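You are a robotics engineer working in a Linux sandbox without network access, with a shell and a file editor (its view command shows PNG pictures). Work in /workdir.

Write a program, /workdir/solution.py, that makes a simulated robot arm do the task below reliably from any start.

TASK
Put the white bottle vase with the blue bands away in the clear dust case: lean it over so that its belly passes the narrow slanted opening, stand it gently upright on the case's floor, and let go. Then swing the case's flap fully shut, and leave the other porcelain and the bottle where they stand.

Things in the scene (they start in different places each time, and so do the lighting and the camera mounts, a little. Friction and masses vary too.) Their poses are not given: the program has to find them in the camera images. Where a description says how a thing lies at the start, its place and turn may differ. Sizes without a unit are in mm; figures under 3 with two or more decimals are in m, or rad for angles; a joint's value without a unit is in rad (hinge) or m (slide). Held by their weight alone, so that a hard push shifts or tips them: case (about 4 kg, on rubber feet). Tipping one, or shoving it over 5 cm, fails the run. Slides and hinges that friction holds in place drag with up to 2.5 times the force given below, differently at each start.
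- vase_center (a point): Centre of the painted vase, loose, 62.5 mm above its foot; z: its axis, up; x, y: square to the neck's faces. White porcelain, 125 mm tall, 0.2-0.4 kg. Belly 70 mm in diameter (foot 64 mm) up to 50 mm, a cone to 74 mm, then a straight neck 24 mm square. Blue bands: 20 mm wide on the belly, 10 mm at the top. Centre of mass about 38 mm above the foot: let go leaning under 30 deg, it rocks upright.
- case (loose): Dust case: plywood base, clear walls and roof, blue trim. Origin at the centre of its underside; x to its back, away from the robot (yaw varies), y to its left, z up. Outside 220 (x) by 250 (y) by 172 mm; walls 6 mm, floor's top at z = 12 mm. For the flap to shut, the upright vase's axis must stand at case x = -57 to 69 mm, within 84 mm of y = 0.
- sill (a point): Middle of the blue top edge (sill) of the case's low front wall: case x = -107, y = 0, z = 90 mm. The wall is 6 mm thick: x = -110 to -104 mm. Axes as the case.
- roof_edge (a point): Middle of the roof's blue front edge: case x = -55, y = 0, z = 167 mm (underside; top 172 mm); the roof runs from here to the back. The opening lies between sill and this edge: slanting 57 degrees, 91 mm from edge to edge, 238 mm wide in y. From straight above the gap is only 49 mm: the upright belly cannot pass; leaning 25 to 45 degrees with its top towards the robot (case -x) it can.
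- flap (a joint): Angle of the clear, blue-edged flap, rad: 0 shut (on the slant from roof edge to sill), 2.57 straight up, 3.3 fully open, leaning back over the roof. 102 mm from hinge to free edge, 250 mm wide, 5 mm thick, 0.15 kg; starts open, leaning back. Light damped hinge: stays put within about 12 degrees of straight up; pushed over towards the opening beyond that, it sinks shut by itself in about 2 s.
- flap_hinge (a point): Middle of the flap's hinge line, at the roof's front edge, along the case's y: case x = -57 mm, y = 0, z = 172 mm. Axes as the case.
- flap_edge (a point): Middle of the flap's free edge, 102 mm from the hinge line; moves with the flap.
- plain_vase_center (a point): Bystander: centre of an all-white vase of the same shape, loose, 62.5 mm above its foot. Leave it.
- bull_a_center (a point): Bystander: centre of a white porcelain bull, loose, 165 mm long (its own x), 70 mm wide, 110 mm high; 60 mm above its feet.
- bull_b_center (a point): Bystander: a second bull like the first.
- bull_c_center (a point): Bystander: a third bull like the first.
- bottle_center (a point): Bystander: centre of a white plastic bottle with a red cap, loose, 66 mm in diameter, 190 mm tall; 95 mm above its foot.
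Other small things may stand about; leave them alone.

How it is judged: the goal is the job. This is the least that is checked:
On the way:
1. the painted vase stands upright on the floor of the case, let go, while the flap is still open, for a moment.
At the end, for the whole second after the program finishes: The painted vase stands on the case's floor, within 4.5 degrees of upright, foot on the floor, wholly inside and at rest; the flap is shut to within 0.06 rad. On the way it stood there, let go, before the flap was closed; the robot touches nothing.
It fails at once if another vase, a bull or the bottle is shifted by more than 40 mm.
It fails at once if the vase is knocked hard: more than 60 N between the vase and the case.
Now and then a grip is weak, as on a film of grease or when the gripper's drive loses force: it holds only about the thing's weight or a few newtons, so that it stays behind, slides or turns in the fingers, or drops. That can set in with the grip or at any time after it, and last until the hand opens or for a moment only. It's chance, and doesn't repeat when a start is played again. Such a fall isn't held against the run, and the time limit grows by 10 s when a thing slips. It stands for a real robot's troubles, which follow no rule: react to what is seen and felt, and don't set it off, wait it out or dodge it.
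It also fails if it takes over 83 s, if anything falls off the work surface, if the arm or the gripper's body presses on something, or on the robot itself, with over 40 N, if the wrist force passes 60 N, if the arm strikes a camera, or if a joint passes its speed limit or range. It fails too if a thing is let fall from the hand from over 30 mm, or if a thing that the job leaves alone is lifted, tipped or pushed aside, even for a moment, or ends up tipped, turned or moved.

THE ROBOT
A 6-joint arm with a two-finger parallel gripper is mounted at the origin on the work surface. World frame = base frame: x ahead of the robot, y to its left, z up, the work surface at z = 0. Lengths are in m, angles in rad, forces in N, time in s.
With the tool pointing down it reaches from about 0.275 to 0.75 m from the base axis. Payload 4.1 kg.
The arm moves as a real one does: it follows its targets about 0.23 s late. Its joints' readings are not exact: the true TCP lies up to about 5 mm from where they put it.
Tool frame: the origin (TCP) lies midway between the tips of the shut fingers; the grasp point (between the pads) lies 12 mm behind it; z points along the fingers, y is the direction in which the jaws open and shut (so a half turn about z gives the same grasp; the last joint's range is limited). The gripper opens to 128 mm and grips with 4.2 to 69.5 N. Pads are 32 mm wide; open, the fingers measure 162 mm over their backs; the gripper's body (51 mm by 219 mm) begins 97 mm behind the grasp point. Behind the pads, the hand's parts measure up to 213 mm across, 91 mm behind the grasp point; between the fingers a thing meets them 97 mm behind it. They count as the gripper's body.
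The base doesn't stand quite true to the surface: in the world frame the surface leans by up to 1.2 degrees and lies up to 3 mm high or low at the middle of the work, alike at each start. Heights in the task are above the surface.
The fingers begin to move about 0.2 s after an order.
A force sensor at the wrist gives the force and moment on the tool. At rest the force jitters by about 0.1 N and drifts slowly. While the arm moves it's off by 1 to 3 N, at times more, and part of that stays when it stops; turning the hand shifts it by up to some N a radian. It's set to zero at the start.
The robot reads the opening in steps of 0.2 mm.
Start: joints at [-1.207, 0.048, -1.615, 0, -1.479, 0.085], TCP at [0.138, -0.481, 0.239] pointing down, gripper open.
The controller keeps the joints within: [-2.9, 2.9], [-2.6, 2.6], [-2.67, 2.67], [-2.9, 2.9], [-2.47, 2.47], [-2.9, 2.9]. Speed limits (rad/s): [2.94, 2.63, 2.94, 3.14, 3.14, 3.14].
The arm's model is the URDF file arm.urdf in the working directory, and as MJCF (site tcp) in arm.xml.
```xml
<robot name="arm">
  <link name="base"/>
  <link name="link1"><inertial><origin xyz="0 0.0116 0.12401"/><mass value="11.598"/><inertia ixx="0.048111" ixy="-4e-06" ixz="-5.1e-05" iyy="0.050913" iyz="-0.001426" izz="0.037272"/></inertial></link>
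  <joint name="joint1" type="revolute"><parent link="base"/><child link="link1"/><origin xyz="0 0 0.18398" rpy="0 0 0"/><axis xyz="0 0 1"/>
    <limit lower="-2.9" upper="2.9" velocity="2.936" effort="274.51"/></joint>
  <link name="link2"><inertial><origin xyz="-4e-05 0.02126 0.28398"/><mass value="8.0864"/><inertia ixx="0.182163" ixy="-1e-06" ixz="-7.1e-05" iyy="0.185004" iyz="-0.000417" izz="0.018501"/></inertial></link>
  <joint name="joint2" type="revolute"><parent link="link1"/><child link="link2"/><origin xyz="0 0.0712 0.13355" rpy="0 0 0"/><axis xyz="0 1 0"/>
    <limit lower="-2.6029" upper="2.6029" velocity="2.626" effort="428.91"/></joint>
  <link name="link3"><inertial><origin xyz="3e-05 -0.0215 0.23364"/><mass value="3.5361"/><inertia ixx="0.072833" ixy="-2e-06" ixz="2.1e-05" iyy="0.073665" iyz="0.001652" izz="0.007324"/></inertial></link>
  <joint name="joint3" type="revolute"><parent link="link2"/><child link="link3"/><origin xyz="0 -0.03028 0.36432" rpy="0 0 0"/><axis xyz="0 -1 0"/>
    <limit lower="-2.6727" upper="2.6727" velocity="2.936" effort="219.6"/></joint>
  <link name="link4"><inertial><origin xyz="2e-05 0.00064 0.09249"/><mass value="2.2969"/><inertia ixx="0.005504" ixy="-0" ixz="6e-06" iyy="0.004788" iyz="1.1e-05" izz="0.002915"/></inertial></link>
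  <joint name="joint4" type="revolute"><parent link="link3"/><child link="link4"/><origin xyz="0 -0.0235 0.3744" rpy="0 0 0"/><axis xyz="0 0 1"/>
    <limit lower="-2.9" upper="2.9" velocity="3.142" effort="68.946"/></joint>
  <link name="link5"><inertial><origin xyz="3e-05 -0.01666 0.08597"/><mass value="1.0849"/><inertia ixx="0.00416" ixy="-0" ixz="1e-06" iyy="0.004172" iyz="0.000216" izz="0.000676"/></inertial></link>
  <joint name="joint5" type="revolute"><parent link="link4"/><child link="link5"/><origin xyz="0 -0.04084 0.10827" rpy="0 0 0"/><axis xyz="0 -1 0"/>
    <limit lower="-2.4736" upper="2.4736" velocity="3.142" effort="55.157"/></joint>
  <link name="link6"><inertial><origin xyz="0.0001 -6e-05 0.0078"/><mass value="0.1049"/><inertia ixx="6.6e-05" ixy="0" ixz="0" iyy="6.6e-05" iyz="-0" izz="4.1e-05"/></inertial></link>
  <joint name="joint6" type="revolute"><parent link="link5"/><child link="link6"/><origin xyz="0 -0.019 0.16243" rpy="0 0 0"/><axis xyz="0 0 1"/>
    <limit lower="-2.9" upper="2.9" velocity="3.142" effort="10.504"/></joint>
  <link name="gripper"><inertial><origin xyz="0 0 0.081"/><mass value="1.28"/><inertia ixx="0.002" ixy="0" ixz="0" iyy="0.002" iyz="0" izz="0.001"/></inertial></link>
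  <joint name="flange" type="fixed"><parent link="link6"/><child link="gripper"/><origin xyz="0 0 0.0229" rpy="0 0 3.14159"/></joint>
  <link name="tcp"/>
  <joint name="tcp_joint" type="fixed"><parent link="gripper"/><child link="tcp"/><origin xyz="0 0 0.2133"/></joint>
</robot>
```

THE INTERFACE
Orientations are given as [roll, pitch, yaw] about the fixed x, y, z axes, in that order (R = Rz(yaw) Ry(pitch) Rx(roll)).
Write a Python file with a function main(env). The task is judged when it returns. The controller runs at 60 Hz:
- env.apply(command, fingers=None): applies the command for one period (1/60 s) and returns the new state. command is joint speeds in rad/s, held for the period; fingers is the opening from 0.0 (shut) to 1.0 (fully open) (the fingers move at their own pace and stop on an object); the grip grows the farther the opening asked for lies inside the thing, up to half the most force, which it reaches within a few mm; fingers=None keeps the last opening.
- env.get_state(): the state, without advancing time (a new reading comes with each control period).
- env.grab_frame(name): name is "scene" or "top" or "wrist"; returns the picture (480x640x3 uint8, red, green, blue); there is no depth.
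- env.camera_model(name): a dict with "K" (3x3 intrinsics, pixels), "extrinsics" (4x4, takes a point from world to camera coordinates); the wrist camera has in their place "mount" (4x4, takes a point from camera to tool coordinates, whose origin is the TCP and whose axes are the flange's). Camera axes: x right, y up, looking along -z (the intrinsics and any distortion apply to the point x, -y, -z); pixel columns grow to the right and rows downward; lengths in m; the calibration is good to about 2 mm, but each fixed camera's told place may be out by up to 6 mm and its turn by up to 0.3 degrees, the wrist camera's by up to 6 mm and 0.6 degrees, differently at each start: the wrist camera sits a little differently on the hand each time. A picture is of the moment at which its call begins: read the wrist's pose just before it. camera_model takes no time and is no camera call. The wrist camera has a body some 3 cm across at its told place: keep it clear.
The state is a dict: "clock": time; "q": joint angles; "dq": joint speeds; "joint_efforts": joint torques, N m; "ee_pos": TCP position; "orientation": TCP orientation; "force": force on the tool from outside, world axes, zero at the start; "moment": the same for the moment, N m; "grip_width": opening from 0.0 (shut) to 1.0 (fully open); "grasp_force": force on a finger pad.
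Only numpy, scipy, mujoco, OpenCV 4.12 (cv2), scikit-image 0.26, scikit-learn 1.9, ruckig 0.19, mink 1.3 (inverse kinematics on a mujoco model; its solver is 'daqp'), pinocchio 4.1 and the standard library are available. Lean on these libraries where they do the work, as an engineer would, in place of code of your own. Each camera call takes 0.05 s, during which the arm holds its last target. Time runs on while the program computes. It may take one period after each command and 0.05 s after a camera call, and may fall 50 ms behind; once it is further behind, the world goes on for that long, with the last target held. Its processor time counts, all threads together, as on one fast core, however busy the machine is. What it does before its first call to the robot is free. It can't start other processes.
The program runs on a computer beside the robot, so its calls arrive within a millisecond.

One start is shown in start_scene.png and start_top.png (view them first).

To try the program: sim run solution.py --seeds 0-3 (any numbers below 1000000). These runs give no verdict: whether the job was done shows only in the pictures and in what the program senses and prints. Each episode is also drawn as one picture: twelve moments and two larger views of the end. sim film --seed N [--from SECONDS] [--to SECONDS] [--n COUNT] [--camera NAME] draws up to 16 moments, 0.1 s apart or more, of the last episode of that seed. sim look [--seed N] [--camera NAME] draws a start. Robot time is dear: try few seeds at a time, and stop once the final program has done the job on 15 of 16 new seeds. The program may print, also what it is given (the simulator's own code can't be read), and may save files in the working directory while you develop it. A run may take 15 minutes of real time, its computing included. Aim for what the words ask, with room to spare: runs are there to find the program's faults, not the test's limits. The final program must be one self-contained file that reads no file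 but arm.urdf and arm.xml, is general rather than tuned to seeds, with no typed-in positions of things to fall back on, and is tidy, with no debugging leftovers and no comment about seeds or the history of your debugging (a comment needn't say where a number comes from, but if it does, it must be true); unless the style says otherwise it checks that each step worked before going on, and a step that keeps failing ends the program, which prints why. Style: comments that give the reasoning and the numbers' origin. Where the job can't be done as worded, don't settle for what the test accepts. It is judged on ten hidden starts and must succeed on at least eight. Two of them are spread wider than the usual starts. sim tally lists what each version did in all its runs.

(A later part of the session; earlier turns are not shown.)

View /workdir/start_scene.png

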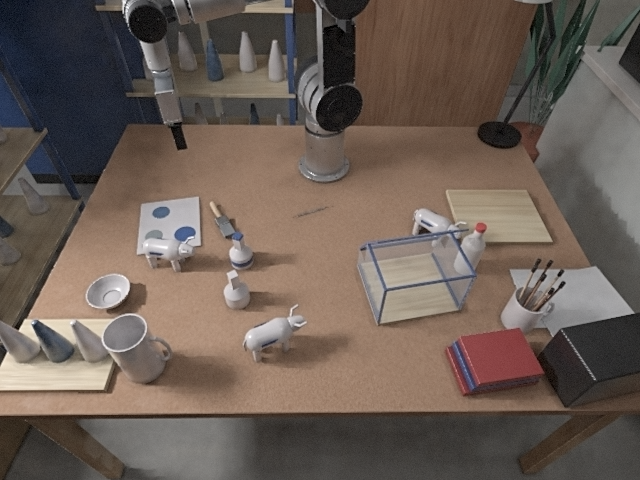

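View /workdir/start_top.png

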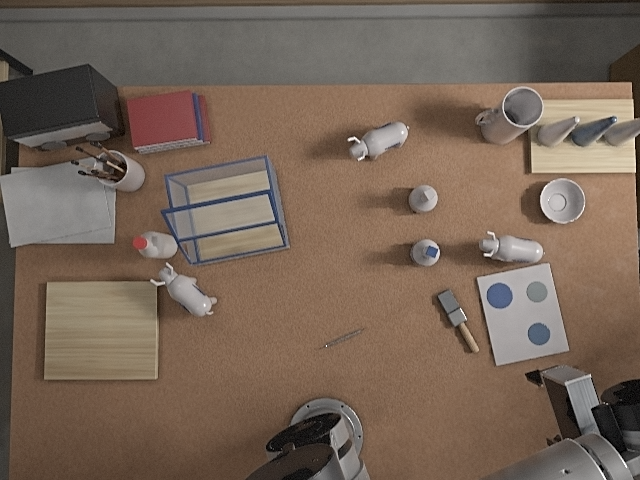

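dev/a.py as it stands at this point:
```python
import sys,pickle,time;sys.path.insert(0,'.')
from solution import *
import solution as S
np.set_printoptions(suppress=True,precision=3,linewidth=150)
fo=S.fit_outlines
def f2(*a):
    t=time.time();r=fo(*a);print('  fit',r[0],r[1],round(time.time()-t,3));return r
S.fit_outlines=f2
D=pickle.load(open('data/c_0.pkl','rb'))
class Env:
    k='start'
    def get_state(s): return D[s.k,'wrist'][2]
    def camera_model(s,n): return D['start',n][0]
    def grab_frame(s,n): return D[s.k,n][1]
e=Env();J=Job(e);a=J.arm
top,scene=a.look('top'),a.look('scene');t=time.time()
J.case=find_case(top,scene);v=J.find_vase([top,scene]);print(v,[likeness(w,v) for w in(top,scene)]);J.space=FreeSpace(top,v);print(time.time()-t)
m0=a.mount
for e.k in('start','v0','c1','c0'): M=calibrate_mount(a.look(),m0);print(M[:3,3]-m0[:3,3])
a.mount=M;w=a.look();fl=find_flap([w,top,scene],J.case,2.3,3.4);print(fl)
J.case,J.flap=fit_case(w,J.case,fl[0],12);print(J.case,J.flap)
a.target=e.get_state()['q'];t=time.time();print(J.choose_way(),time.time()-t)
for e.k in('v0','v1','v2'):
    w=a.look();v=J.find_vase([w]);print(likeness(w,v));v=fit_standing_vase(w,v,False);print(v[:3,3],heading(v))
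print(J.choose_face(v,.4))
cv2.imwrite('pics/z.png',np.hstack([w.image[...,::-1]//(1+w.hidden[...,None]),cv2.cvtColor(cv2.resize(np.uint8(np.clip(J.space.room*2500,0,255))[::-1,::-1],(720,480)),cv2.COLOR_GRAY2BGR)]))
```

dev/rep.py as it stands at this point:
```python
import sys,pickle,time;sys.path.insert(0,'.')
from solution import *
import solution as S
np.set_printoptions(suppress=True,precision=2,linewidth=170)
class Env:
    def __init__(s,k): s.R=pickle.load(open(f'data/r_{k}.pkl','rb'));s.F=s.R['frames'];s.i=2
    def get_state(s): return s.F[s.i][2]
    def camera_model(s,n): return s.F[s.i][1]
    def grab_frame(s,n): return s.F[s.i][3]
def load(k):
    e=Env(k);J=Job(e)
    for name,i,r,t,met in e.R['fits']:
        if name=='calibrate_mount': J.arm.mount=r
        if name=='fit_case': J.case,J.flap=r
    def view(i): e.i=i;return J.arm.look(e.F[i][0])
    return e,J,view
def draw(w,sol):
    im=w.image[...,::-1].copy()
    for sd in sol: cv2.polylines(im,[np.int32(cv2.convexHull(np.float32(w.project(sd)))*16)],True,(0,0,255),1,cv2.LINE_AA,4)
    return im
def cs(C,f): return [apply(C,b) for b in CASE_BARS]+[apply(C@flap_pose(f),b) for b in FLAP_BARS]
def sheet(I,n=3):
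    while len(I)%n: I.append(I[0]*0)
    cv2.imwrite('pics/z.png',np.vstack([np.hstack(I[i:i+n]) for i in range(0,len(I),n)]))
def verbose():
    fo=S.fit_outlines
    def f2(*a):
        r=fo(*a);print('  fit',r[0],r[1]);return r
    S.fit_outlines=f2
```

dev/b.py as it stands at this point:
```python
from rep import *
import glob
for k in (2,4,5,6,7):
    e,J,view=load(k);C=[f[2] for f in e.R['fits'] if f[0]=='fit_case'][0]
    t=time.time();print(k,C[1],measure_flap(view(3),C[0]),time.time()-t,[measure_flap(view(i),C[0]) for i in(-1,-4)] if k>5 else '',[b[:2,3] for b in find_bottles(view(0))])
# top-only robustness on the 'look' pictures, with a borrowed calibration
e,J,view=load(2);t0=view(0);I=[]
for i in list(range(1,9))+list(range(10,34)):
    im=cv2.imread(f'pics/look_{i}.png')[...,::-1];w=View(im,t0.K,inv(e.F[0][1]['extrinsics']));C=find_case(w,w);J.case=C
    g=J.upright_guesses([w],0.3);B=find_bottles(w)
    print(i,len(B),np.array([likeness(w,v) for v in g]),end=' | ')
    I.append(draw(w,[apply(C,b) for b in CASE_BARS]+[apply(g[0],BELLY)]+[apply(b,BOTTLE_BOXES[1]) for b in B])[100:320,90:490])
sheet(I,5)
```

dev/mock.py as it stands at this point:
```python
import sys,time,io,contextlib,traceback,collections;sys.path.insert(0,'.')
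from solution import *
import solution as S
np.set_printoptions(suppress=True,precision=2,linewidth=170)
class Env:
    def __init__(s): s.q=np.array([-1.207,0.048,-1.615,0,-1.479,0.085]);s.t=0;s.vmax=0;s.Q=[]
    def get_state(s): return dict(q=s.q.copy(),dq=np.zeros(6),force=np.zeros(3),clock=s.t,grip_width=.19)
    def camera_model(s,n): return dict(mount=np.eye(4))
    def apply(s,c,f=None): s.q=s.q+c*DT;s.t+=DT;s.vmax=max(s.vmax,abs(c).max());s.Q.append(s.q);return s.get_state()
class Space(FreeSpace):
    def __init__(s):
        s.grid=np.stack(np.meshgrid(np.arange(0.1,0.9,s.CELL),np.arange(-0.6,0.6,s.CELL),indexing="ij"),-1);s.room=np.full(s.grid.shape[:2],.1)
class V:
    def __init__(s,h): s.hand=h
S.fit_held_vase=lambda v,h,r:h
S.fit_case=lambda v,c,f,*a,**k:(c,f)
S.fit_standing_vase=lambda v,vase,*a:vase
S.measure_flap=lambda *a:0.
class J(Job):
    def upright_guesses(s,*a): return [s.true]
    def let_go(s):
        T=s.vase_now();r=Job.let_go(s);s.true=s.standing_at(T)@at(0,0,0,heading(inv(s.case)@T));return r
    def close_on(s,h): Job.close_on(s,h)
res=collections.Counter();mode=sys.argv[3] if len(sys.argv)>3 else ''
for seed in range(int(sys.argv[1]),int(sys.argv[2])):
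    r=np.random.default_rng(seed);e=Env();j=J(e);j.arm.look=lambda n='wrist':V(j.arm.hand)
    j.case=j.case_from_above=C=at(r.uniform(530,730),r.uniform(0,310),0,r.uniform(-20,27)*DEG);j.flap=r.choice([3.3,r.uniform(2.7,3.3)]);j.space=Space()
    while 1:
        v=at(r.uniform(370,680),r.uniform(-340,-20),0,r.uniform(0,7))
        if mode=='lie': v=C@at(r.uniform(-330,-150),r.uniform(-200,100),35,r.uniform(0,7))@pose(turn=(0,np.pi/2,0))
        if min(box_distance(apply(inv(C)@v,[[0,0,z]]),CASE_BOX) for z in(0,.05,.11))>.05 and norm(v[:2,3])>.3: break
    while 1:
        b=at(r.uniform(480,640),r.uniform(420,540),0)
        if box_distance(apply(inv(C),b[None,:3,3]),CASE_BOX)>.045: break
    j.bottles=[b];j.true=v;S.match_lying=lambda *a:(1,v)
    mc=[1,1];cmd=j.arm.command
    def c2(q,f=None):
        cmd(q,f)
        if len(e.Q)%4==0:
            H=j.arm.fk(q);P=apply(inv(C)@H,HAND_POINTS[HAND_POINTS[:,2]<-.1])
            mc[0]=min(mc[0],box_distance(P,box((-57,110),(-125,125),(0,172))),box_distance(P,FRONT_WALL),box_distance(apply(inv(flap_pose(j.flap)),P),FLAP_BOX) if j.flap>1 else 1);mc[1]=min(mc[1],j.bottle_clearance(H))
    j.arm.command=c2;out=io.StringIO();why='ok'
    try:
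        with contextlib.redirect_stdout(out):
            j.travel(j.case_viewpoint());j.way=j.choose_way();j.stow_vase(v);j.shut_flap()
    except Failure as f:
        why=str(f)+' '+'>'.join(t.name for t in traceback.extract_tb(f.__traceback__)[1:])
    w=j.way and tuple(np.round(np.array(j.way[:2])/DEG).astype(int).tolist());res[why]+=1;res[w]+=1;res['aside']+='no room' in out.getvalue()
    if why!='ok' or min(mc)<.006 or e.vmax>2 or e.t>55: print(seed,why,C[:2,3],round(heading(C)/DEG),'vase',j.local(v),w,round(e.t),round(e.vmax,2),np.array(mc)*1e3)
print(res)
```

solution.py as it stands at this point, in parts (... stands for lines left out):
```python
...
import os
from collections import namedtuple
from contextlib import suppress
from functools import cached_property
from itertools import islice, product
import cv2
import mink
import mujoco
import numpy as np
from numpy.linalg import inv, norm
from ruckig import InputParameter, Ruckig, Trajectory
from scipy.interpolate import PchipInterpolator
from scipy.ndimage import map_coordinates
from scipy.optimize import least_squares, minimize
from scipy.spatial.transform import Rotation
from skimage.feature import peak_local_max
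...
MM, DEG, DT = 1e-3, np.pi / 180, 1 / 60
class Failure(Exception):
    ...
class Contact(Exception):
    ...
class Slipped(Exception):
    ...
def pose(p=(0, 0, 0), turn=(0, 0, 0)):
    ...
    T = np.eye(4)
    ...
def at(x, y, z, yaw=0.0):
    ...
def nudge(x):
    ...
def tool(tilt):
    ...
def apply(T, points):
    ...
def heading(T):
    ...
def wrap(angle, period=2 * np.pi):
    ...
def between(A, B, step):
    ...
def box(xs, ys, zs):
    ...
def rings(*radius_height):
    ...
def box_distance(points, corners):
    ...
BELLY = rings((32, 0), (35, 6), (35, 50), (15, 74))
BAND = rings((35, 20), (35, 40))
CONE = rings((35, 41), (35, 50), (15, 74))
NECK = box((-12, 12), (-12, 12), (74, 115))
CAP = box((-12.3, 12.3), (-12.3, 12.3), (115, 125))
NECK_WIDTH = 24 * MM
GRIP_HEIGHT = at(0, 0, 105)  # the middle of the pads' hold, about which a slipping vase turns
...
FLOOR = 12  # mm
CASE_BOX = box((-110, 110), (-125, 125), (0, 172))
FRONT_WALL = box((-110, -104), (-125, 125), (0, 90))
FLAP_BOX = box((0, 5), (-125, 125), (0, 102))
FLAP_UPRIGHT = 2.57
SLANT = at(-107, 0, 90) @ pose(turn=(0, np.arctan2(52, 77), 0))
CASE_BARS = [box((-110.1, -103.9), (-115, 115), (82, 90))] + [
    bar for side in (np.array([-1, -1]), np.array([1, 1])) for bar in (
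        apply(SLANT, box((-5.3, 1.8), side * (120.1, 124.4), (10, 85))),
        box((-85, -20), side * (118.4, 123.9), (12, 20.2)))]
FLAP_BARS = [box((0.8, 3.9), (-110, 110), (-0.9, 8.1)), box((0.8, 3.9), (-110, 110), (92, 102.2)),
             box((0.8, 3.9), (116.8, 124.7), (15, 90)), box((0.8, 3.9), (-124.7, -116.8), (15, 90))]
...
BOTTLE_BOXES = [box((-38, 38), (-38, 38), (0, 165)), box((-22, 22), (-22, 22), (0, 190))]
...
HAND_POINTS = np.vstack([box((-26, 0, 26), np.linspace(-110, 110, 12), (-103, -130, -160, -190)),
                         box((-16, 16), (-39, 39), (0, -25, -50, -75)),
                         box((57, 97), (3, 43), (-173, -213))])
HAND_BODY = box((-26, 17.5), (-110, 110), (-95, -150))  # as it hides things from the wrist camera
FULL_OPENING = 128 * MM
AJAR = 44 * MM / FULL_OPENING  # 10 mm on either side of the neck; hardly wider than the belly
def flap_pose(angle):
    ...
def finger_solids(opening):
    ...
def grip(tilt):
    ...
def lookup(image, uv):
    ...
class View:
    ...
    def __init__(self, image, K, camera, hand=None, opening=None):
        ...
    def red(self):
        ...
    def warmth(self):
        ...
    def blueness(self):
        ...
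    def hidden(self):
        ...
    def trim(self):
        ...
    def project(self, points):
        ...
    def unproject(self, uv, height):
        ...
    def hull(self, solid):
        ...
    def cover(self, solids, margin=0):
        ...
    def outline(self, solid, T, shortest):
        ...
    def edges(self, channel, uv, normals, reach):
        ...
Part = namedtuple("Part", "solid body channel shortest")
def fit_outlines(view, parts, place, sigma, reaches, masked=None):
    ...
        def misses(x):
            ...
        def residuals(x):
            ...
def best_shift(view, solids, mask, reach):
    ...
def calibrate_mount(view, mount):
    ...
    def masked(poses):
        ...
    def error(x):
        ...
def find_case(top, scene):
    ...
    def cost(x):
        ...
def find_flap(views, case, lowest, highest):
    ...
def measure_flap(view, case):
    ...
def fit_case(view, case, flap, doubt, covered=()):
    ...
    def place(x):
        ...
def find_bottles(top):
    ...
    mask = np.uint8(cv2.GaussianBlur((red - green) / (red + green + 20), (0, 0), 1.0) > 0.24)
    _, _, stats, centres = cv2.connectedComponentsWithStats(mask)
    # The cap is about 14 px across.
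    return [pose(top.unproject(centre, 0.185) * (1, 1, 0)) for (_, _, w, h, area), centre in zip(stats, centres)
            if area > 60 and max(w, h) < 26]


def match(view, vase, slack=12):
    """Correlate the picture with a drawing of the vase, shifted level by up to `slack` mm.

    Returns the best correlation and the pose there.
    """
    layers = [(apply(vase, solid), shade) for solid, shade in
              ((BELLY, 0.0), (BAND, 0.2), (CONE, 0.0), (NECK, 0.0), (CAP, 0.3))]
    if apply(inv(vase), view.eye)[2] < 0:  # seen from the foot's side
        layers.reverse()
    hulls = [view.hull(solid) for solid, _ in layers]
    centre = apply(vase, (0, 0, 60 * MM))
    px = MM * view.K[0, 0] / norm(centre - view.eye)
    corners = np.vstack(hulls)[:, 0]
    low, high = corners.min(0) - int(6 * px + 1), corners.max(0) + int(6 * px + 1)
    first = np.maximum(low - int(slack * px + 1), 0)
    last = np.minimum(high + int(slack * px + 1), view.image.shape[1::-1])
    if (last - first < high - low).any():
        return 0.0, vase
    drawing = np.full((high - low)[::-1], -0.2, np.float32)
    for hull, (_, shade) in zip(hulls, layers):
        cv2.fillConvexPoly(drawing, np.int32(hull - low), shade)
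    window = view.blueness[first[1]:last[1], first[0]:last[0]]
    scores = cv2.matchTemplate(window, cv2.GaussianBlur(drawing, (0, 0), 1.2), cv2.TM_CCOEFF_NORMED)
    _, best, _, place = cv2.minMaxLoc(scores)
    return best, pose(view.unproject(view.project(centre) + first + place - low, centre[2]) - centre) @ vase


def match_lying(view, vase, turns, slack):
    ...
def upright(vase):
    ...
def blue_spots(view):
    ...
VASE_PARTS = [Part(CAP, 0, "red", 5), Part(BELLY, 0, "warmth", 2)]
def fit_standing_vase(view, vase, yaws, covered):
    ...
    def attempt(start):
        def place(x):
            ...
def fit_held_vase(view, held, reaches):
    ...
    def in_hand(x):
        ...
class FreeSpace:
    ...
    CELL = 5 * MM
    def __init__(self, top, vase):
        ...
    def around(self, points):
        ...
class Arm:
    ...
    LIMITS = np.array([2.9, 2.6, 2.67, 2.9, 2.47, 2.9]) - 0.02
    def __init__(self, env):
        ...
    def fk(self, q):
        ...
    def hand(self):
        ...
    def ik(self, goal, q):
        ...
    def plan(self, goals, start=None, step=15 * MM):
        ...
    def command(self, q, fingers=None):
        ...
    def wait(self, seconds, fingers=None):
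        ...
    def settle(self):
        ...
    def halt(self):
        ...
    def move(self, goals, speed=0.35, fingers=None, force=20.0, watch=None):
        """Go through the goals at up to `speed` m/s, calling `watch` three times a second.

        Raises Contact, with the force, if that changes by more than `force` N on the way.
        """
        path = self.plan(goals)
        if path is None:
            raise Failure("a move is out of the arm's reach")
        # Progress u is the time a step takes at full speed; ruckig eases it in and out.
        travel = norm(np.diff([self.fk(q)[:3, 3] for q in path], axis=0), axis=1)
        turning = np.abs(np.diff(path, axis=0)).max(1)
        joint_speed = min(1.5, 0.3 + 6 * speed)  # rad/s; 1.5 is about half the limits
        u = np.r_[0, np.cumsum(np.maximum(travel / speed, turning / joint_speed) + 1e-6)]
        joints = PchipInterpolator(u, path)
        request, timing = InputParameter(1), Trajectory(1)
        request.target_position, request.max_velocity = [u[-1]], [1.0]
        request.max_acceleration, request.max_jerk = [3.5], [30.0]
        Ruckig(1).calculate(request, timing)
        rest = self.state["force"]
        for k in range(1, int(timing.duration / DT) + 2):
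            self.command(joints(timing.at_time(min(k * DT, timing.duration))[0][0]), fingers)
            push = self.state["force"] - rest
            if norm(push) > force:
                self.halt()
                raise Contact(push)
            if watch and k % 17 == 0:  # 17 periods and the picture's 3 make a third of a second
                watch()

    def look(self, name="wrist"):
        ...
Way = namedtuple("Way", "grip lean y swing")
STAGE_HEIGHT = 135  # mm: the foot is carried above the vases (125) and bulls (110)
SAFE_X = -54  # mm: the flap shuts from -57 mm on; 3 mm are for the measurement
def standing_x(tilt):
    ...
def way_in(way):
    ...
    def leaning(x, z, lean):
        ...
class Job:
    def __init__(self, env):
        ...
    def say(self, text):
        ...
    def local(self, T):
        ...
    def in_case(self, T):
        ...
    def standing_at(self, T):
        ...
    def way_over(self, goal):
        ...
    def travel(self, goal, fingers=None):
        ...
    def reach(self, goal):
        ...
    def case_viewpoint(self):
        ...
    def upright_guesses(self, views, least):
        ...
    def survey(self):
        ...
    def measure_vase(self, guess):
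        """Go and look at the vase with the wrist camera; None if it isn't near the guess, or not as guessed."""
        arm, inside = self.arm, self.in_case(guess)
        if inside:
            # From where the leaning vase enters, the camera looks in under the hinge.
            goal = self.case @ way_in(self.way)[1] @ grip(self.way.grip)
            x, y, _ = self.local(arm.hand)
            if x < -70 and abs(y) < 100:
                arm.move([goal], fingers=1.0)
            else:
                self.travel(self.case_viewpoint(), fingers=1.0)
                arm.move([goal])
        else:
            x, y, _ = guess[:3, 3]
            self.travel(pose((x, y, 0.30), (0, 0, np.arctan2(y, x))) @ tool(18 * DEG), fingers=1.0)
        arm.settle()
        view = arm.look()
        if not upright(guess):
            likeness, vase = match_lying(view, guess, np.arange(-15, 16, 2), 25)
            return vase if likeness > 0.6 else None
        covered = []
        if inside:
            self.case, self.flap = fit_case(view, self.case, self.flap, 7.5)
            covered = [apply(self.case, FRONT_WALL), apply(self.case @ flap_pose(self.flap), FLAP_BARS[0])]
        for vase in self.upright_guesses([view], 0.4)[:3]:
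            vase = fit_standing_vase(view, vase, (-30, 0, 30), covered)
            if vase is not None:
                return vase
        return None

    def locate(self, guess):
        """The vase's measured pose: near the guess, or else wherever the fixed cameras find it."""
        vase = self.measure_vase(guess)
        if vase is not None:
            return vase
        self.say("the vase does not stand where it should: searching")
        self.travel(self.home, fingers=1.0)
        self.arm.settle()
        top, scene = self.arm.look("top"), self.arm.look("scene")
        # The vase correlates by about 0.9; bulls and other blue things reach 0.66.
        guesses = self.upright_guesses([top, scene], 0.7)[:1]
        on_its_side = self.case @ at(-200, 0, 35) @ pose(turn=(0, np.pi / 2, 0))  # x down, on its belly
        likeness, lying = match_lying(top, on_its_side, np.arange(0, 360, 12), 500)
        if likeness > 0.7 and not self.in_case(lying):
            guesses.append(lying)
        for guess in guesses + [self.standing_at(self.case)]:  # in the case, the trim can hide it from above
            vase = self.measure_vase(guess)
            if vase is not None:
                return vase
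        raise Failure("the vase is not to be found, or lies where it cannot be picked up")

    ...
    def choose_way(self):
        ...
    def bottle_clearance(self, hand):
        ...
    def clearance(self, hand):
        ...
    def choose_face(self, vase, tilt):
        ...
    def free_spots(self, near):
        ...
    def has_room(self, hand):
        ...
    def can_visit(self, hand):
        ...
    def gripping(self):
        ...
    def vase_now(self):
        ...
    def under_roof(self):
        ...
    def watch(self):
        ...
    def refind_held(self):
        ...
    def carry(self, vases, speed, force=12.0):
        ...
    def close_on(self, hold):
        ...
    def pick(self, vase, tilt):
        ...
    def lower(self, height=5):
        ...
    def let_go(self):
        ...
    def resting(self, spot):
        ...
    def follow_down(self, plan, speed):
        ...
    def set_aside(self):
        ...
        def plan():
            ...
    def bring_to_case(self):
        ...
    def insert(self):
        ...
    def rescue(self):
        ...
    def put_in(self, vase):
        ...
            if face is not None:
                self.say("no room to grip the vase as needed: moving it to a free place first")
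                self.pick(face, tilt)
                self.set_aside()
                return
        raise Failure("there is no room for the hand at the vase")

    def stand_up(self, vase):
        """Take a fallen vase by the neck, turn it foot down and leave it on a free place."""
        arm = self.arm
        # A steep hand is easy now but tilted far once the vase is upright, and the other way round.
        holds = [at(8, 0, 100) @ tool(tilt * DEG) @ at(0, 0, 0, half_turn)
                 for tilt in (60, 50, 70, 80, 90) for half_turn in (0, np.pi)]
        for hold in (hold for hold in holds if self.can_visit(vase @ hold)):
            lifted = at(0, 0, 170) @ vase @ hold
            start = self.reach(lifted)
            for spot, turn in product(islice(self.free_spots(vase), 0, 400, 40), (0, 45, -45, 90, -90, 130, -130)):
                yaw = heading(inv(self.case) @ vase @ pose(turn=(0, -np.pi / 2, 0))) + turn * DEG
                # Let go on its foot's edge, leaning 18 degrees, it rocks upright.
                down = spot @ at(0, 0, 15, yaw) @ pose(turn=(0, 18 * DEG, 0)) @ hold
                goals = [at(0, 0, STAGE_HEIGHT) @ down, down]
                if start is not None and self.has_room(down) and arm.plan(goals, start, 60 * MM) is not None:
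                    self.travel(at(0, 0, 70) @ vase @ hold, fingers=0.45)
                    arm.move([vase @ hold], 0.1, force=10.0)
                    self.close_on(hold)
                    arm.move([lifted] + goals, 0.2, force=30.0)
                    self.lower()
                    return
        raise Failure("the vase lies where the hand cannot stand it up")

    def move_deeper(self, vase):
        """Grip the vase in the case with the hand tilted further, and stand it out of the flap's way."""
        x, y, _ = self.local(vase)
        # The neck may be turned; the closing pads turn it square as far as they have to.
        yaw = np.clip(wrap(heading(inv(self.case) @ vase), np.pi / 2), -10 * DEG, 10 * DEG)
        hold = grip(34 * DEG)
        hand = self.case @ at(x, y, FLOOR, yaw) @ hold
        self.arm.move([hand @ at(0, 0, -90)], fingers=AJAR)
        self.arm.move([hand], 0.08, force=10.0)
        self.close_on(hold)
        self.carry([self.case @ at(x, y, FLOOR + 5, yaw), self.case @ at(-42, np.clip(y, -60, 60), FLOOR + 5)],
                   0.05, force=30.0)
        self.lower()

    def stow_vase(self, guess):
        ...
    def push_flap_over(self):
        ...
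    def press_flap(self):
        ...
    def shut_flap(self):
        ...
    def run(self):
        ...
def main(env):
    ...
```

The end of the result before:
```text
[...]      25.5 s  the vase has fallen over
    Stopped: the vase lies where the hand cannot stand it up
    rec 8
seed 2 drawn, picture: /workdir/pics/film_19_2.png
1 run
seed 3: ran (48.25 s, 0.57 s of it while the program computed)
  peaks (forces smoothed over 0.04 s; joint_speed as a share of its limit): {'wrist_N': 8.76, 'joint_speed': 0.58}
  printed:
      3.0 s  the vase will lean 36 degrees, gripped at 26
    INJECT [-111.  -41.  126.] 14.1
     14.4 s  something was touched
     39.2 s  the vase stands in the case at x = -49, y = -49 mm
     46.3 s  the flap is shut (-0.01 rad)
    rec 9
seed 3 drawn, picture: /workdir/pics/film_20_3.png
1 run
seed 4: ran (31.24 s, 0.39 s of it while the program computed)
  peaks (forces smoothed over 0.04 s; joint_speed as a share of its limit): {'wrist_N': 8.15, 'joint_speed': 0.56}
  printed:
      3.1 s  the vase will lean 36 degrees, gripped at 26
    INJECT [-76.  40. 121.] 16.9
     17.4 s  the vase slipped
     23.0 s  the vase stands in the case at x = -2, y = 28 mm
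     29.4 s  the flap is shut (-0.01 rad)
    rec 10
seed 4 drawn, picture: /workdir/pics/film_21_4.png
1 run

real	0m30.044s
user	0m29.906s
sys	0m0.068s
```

```bash
cd /workdir; sim film --seed 2 --from 14 --to 17.5 --n 8;sim film --seed 3 --from 14 --to 21 --n 12; python dev/show.py 8 -q -5 -4 -3 -2 -1 >/dev/null; ls -t pics | head -4; python dev/show.py 9 3 | sed -n 18,45p;python dev/show.py 8 -q -5 -4 -3 -2 -1 >/dev/null
```

View /workdir/pics/z.png

```text
picture: /workdir/pics/part_1_2.png
picture: /workdir/pics/part_2_3.png
z.png
part_2_3.png
part_1_2.png
film_21_4.png
17 13.2 fit_held_vase tcp [ 0.23 -0.15 86.71] tilt 26.2 foot [-132.96  -46.05  136.87] w 23.8 g 35 F [-0.12  0.05 -3.24] [1.   0.94] 8ms
18 13.5 fit_held_vase tcp [ 0.17 -0.16 87.13] tilt 26.2 foot [-126.16  -41.9   130.74] w 23.8 g 35 F [-1.01 -0.65 -5.03] [1.   0.94] 12ms
19 13.9 fit_held_vase tcp [ 0.15 -0.15 87.41] tilt 26.1 foot [-118.38  -41.52  128.43] w 23.8 g 35 F [-0.65 -0.94 -3.27] [0.93 0.94] 9ms
20 14.2 fit_held_vase tcp [ 0.35 -0.16 86.37] tilt 26.1 foot [-112.85  -41.7   128.12] w 23.8 g 35 F [-0.28  0.15 -4.16] [0.79 1.  ] 7ms
21 14.4 fit_held_vase  [0.14 0.08] 12ms
21 14.4 fit_held_vase  [0.14 0.  ] 16ms
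21 14.4 fit_held_vase  [0. 0.] 8ms
21 14.4 fit_held_vase  [0.06 0.11] 20ms
21 14.4 fit_held_vase  [0.07 0.03] 12ms
21 14.4 fit_held_vase  [0.12 0.14] 8ms
21 14.4 fit_held_vase  [0.12 0.  ] 12ms
21 14.4 fit_held_vase  [0.07 0.  ] 12ms
21 14.4 fit_held_vase  [0.12 0.11] 16ms
21 14.4 fit_held_vase  [0.14 0.  ] 12ms
21 14.4 fit_held_vase  [0.13 0.23] 8ms
21 14.4 fit_held_vase  [0.12 0.1 ] 12ms
21 14.4 fit_held_vase  [0.28 0.  ] 16ms
21 14.4 fit_held_vase  [0.12 0.1 ] 12ms
21 14.4 fit_held_vase  [0.33 0.03] 16ms
23 19.8 fit_standing_vase [494.19 -19.27   2.23] up[-1.3   0.42] incase [-169.03  -61.83   -1.02] [0.94 0.97] 36ms
24 21.5 fit_standing_vase [493.63 -21.6    0.  ] up[-1.05  0.61] incase [-169.94  -64.05   -3.23] [1. 1.] 24ms
25 23.5 fit_held_vase tcp [ 0.49 -0.15 85.56] tilt 26.2 foot [-169.96  -64.44   -2.92] w 23.8 g 35 F [-2.22 -0.14  8.02] [0.93 1.  ] 16ms
26 23.9 fit_held_vase tcp [ 0.51 -0.18 85.56] tilt 26.3 foot [-170.08  -64.36   -2.91] w 23.8 g 35 F [-1.36  0.15  5.49] [0.93 1.  ] 16ms
27 24.2 fit_held_vase tcp [ 0.48 -0.15 85.46] tilt 26.2 foot [-171.12  -64.07    3.52] w 23.8 g 35 F [-0.07 -0.09 -3.82] [0.93 1.  ] 16ms
28 24.5 fit_held_vase tcp [ 0.5  -0.18 85.56] tilt 26.2 foot [-170.37  -64.33    8.43] w 23.8 g 35 F [-0.18 -0.08 -3.73] [0.93 1.  ] 11ms
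29 24.9 fit_held_vase tcp [ 0.46 -0.18 85.77] tilt 26.2 foot [-171.89  -64.08    8.6 ] w 23.8 g 35 F [-0.02 -0.06 -4.23] [0.93 1.  ] 10ms
30 25.2 fit_held_vase tcp [ 0.46 -0.17 85.38] tilt 26.2 foot [-170.87  -64.34   47.89] w 23.8 g 35 F [-0.64  0.28 -4.23] [1. 1.] 13ms
31 25.5 fit_held_vase tcp [ 0.46 -0.15 85.97] tilt 26.3 foot [-168.31  -65.07  118.33] w 23.8 g 35 F [ 0.94  0.03 -3.6 ] [1. 1.] 11ms
```

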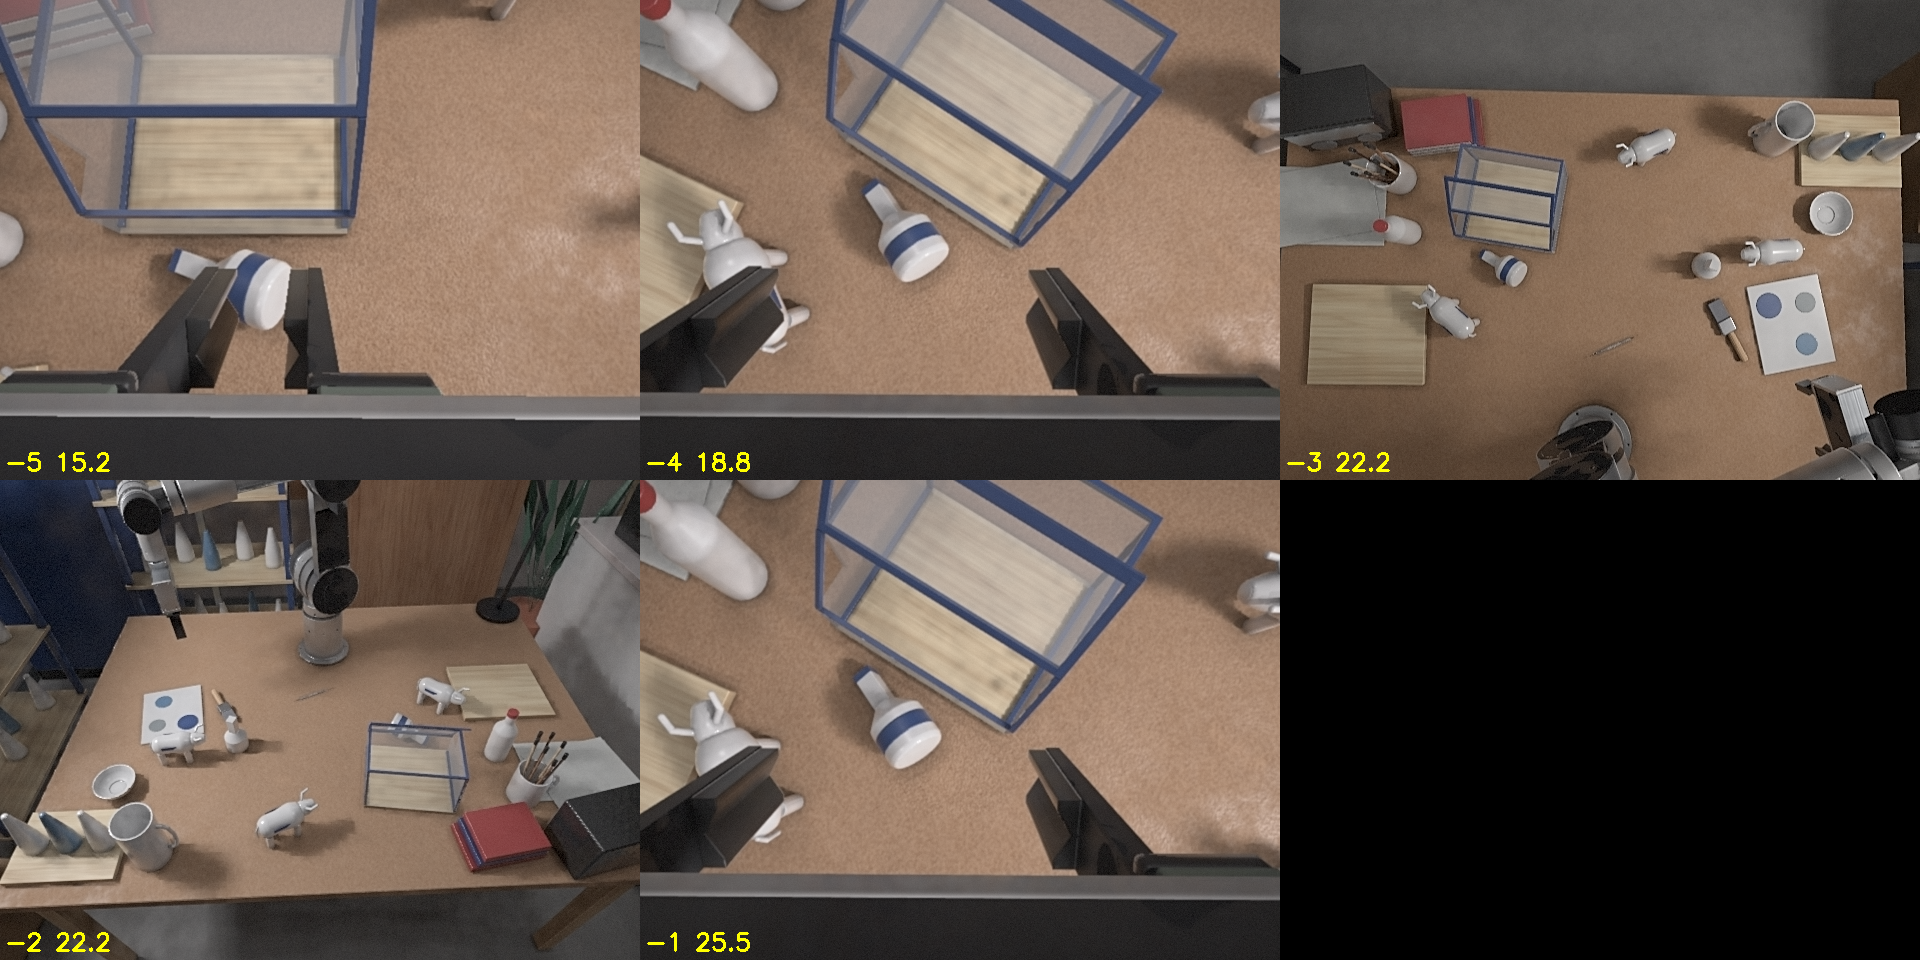

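```bash
cd /workdir; python - <<'E'
exec(open('dev/ed.py').read())
cut("        if not upright(guess):\n","        covered = []","")
rep('''            if vase is not None:
                return vase
        return None

    def locate''','''            if vase is not None:
                return vase
        return None if inside else self.lying_vase(view)

    def lying_vase(self, view):
        """The vase lying on the table (its x pointing down) anywhere in this picture, or None."""
        x, y, _ = self.local(pose(view.unproject(view.K[:2, 2], 0.0)))
        vase = self.case @ at(x, y, 35) @ pose(turn=(0, np.pi / 2, 0))
        _, vase = match_lying(view, vase, np.arange(0, 360, 15), 700)
        likeness, vase = match_lying(view, vase, np.arange(-12, 13, 2), 15)  # now in its true perspective
        return vase if likeness > ALIKE and not self.in_case(vase) else None

    def locate''')
cut("        # The vase correlates by about","            vase = self.measure_vase(guess)\n            if vase is not None:\n                return vase\n        raise Failure(\"the vase is not to be found",'''        # In the case, the trim can hide it from above, so that is looked into in any event.
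        guesses = self.upright_guesses([top, scene], ALIKE)[:1] + [self.lying_vase(top), self.standing_at(self.case)]
        for guess in (guess for guess in guesses if guess is not None):
''')
rep('''        """Go and look at the vase with the wrist camera; None if it isn't near the guess, or not as guessed."""''','''        """Go and look at the vase, standing or lying, with the wrist camera; None if it isn't near the guess."""''')
rep("def match(view","ALIKE = 0.7  # in match(), the vase scores about 0.9; bulls and other blue things reach 0.66\n\n\ndef match(view")
cut("    def stand_up(self","    def move_deeper",'''    def plan_standing_up(self, vase):
        """For a lying vase: a hold on its neck, and the hand's poses from lifting it to setting it down."""
        # A steep hand is easy now but tilts far once the vase is upright, and the other way round.
        # Rolling the hold about the vase's axis leans the hand away from a wall.
        for roll, tilt, half_turn in product((0, 20, -20, 35, -35), (60, 48, 75, 90), (0, np.pi)):
            turned = vase @ at(0, 0, 0, roll * DEG)
            hold = at(6, 0, 100) @ tool(tilt * DEG) @ at(0, 0, 0, half_turn)
            lifted = at(0, 0, 170) @ turned @ hold
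            start = self.reach(lifted) if self.can_visit(turned @ hold) else None
            if start is None:
                continue
            yaw = heading(inv(self.case) @ vase @ pose(turn=(0, -np.pi / 2, 0)))
            for spot, turn in product(islice(self.free_spots(vase), 0, None, 80), (0, 60, -60, 120, -120)):
                # Let go on its foot's edge, leaning 18 degrees, it rocks upright.
                down = spot @ at(0, 0, 15, yaw + turn * DEG) @ pose(turn=(0, 18 * DEG, 0)) @ hold
                goals = [lifted, at(0, 0, STAGE_HEIGHT) @ down, down]
                path = self.arm.plan(goals[1:], start, 60 * MM) if self.has_room(down) else None
                if path is not None and path[:, 4].max() < -0.4 and np.abs(path[:, 5]).max() < 2.7:
                    return turned, hold, goals
        raise Failure("the vase lies where the hand cannot stand it up")

    def stand_up(self, vase):
        """Take a fallen vase by the neck, turn it foot down and stand it on a free place."""
        vase, hold, goals = self.plan_standing_up(vase)
        self.travel(vase @ hold @ at(0, 0, -70), fingers=0.4)
        self.arm.move([vase @ hold], 0.1, force=10.0)
        self.close_on(hold)
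        self.arm.move(goals, 0.2, force=30.0)
        self.lower()

''')
rep("k % 17 == 0:  # 17 periods and the picture's 3 make a third of a second","k % 12 == 0:  # 12 periods and the picture's 3 make a quarter of a second")
rep("three times a second","four times a second")
save()
E
sed -i 's/    def upright_guesses(s,\*a): return \[s.true\]/    def upright_guesses(s,*a): return [s.true] if upright(s.true) else []\n    def lying_vase(s,v): return s.true/' dev/mock.py
export OPENBLAS_NUM_THREADS=1; python dev/mock.py 60 120 lie > data/m0.txt 2>&1 & time python dev/mock.py 0 60 lie > data/m3.txt 2>&1; wait; cat data/m[03].txt
cat > dev/b.py <<'E'
from rep import *
e,J,view=load(8);I=[]
J.space=FreeSpace(view(0),J.upright_guesses([view(0),view(1)],.5)[0]);J.bottles=find_bottles(view(0))
for i in(-4,-3,-1):
    w=view(i);t=time.time();v=J.lying_vase(w);print(J.local(v),match(w,v)[0],time.time()-t,[match(w,g)[0] for g in J.upright_guesses([w],.4)]);I.append(draw(w,[apply(v,s) for s in(BELLY,BAND,CAP)]))
print(J.lying_vase(view(0)),J.lying_vase(view(4)))
J.arm.target=e.F[-1][2]['q'];sheet(I);t=time.time();print(J.plan_standing_up(v)[:2],time.time()-t)
E
python dev/b.py
```

View /workdir/pics/z.png

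```text
76 ok [0.69 0.31] 12 vase [-289.82  -95.06   35.  ] (18, 29) 48 1.95 [18.05  4.8 ]
98 the vase lies where the hand cannot stand it up stow_vase>stand_up>plan_standing_up [0.72 0.26] -17 vase [-277.72  -81.75   35.  ] (26, 36) 5 1.5 [209.1  134.71]
Counter({'ok': 59, (26, 36): 58, (18, 29): 1, 'the vase lies where the hand cannot stand it up stow_vase>stand_up>plan_standing_up': 1, (23, 34): 1, 'aside': 0})
19 a move is out of the arm's reach stow_vase>let_go>let_go>move [0.61 0.29] -7 vase [-273.9   74.9   35. ] (26, 36) 15 1.96 [31.47 37.54]
24 a move is out of the arm's reach stow_vase>stand_up>travel>move [0.6  0.13] 7 vase [-196.35   46.11   35.  ] (23, 34) 3 1.31 [246.   354.36]
29 a move is out of the arm's reach stow_vase>stand_up>lower>move [0.54 0.16] 4 vase [-216.34 -144.05   35.  ] (26, 36) 11 1.98 [  8.1  275.22]
31 a move is out of the arm's reach stow_vase>locate>measure_vase>travel>move [0.71 0.02] 12 vase [-253.61 -168.88   35.  ] (26, 36) 15 1.97 [ 84.49 324.29]
34 ok [0.53 0.27] -9 vase [-328.54   56.65   35.  ] (26, 36) 39 1.89 [-23.    30.54]
36 a move is out of the arm's reach stow_vase>let_go>let_go>move [0.57 0.12] 22 vase [-285.71 -157.36   35.  ] (26, 36) 12 1.93 [ 54.73 396.58]
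42 ok [0.68 0.14] 20 vase [-306.94  -64.88   35.  ] (26, 36) 41 1.95 [-21.97 242.56]
Counter({(26, 36): 59, 'ok': 55, "a move is out of the arm's reach stow_vase>let_go>let_go>move": 2, "a move is out of the arm's reach stow_vase>stand_up>travel>move": 1, (23, 34): 1, "a move is out of the arm's reach stow_vase>stand_up>lower>move": 1, "a move is out of the arm's reach stow_vase>locate>measure_vase>travel>move": 1, 'aside': 0})

real	0m21.053s
user	0m20.929s
sys	0m0.120s
Traceback (most recent call last):
  File "/workdir/dev/b.py", line 5, in <module>
    w=view(i);t=time.time();v=J.lying_vase(w);print(J.local(v),match(w,v)[0],time.time()-t,[match(w,g)[0] for g in J.upright_guesses([w],.4)]);I.append(draw(w,[apply(v,s) for s in(BELLY,BAND,CAP)]))
                                                    ~~~~~~~^^^
  File "/workdir/solution.py", line 677, in local
    return apply(inv(self.case), T[:3, 3]) / MM
                                 ~^^^^^^^
TypeError: 'NoneType' object is not subscriptable
```

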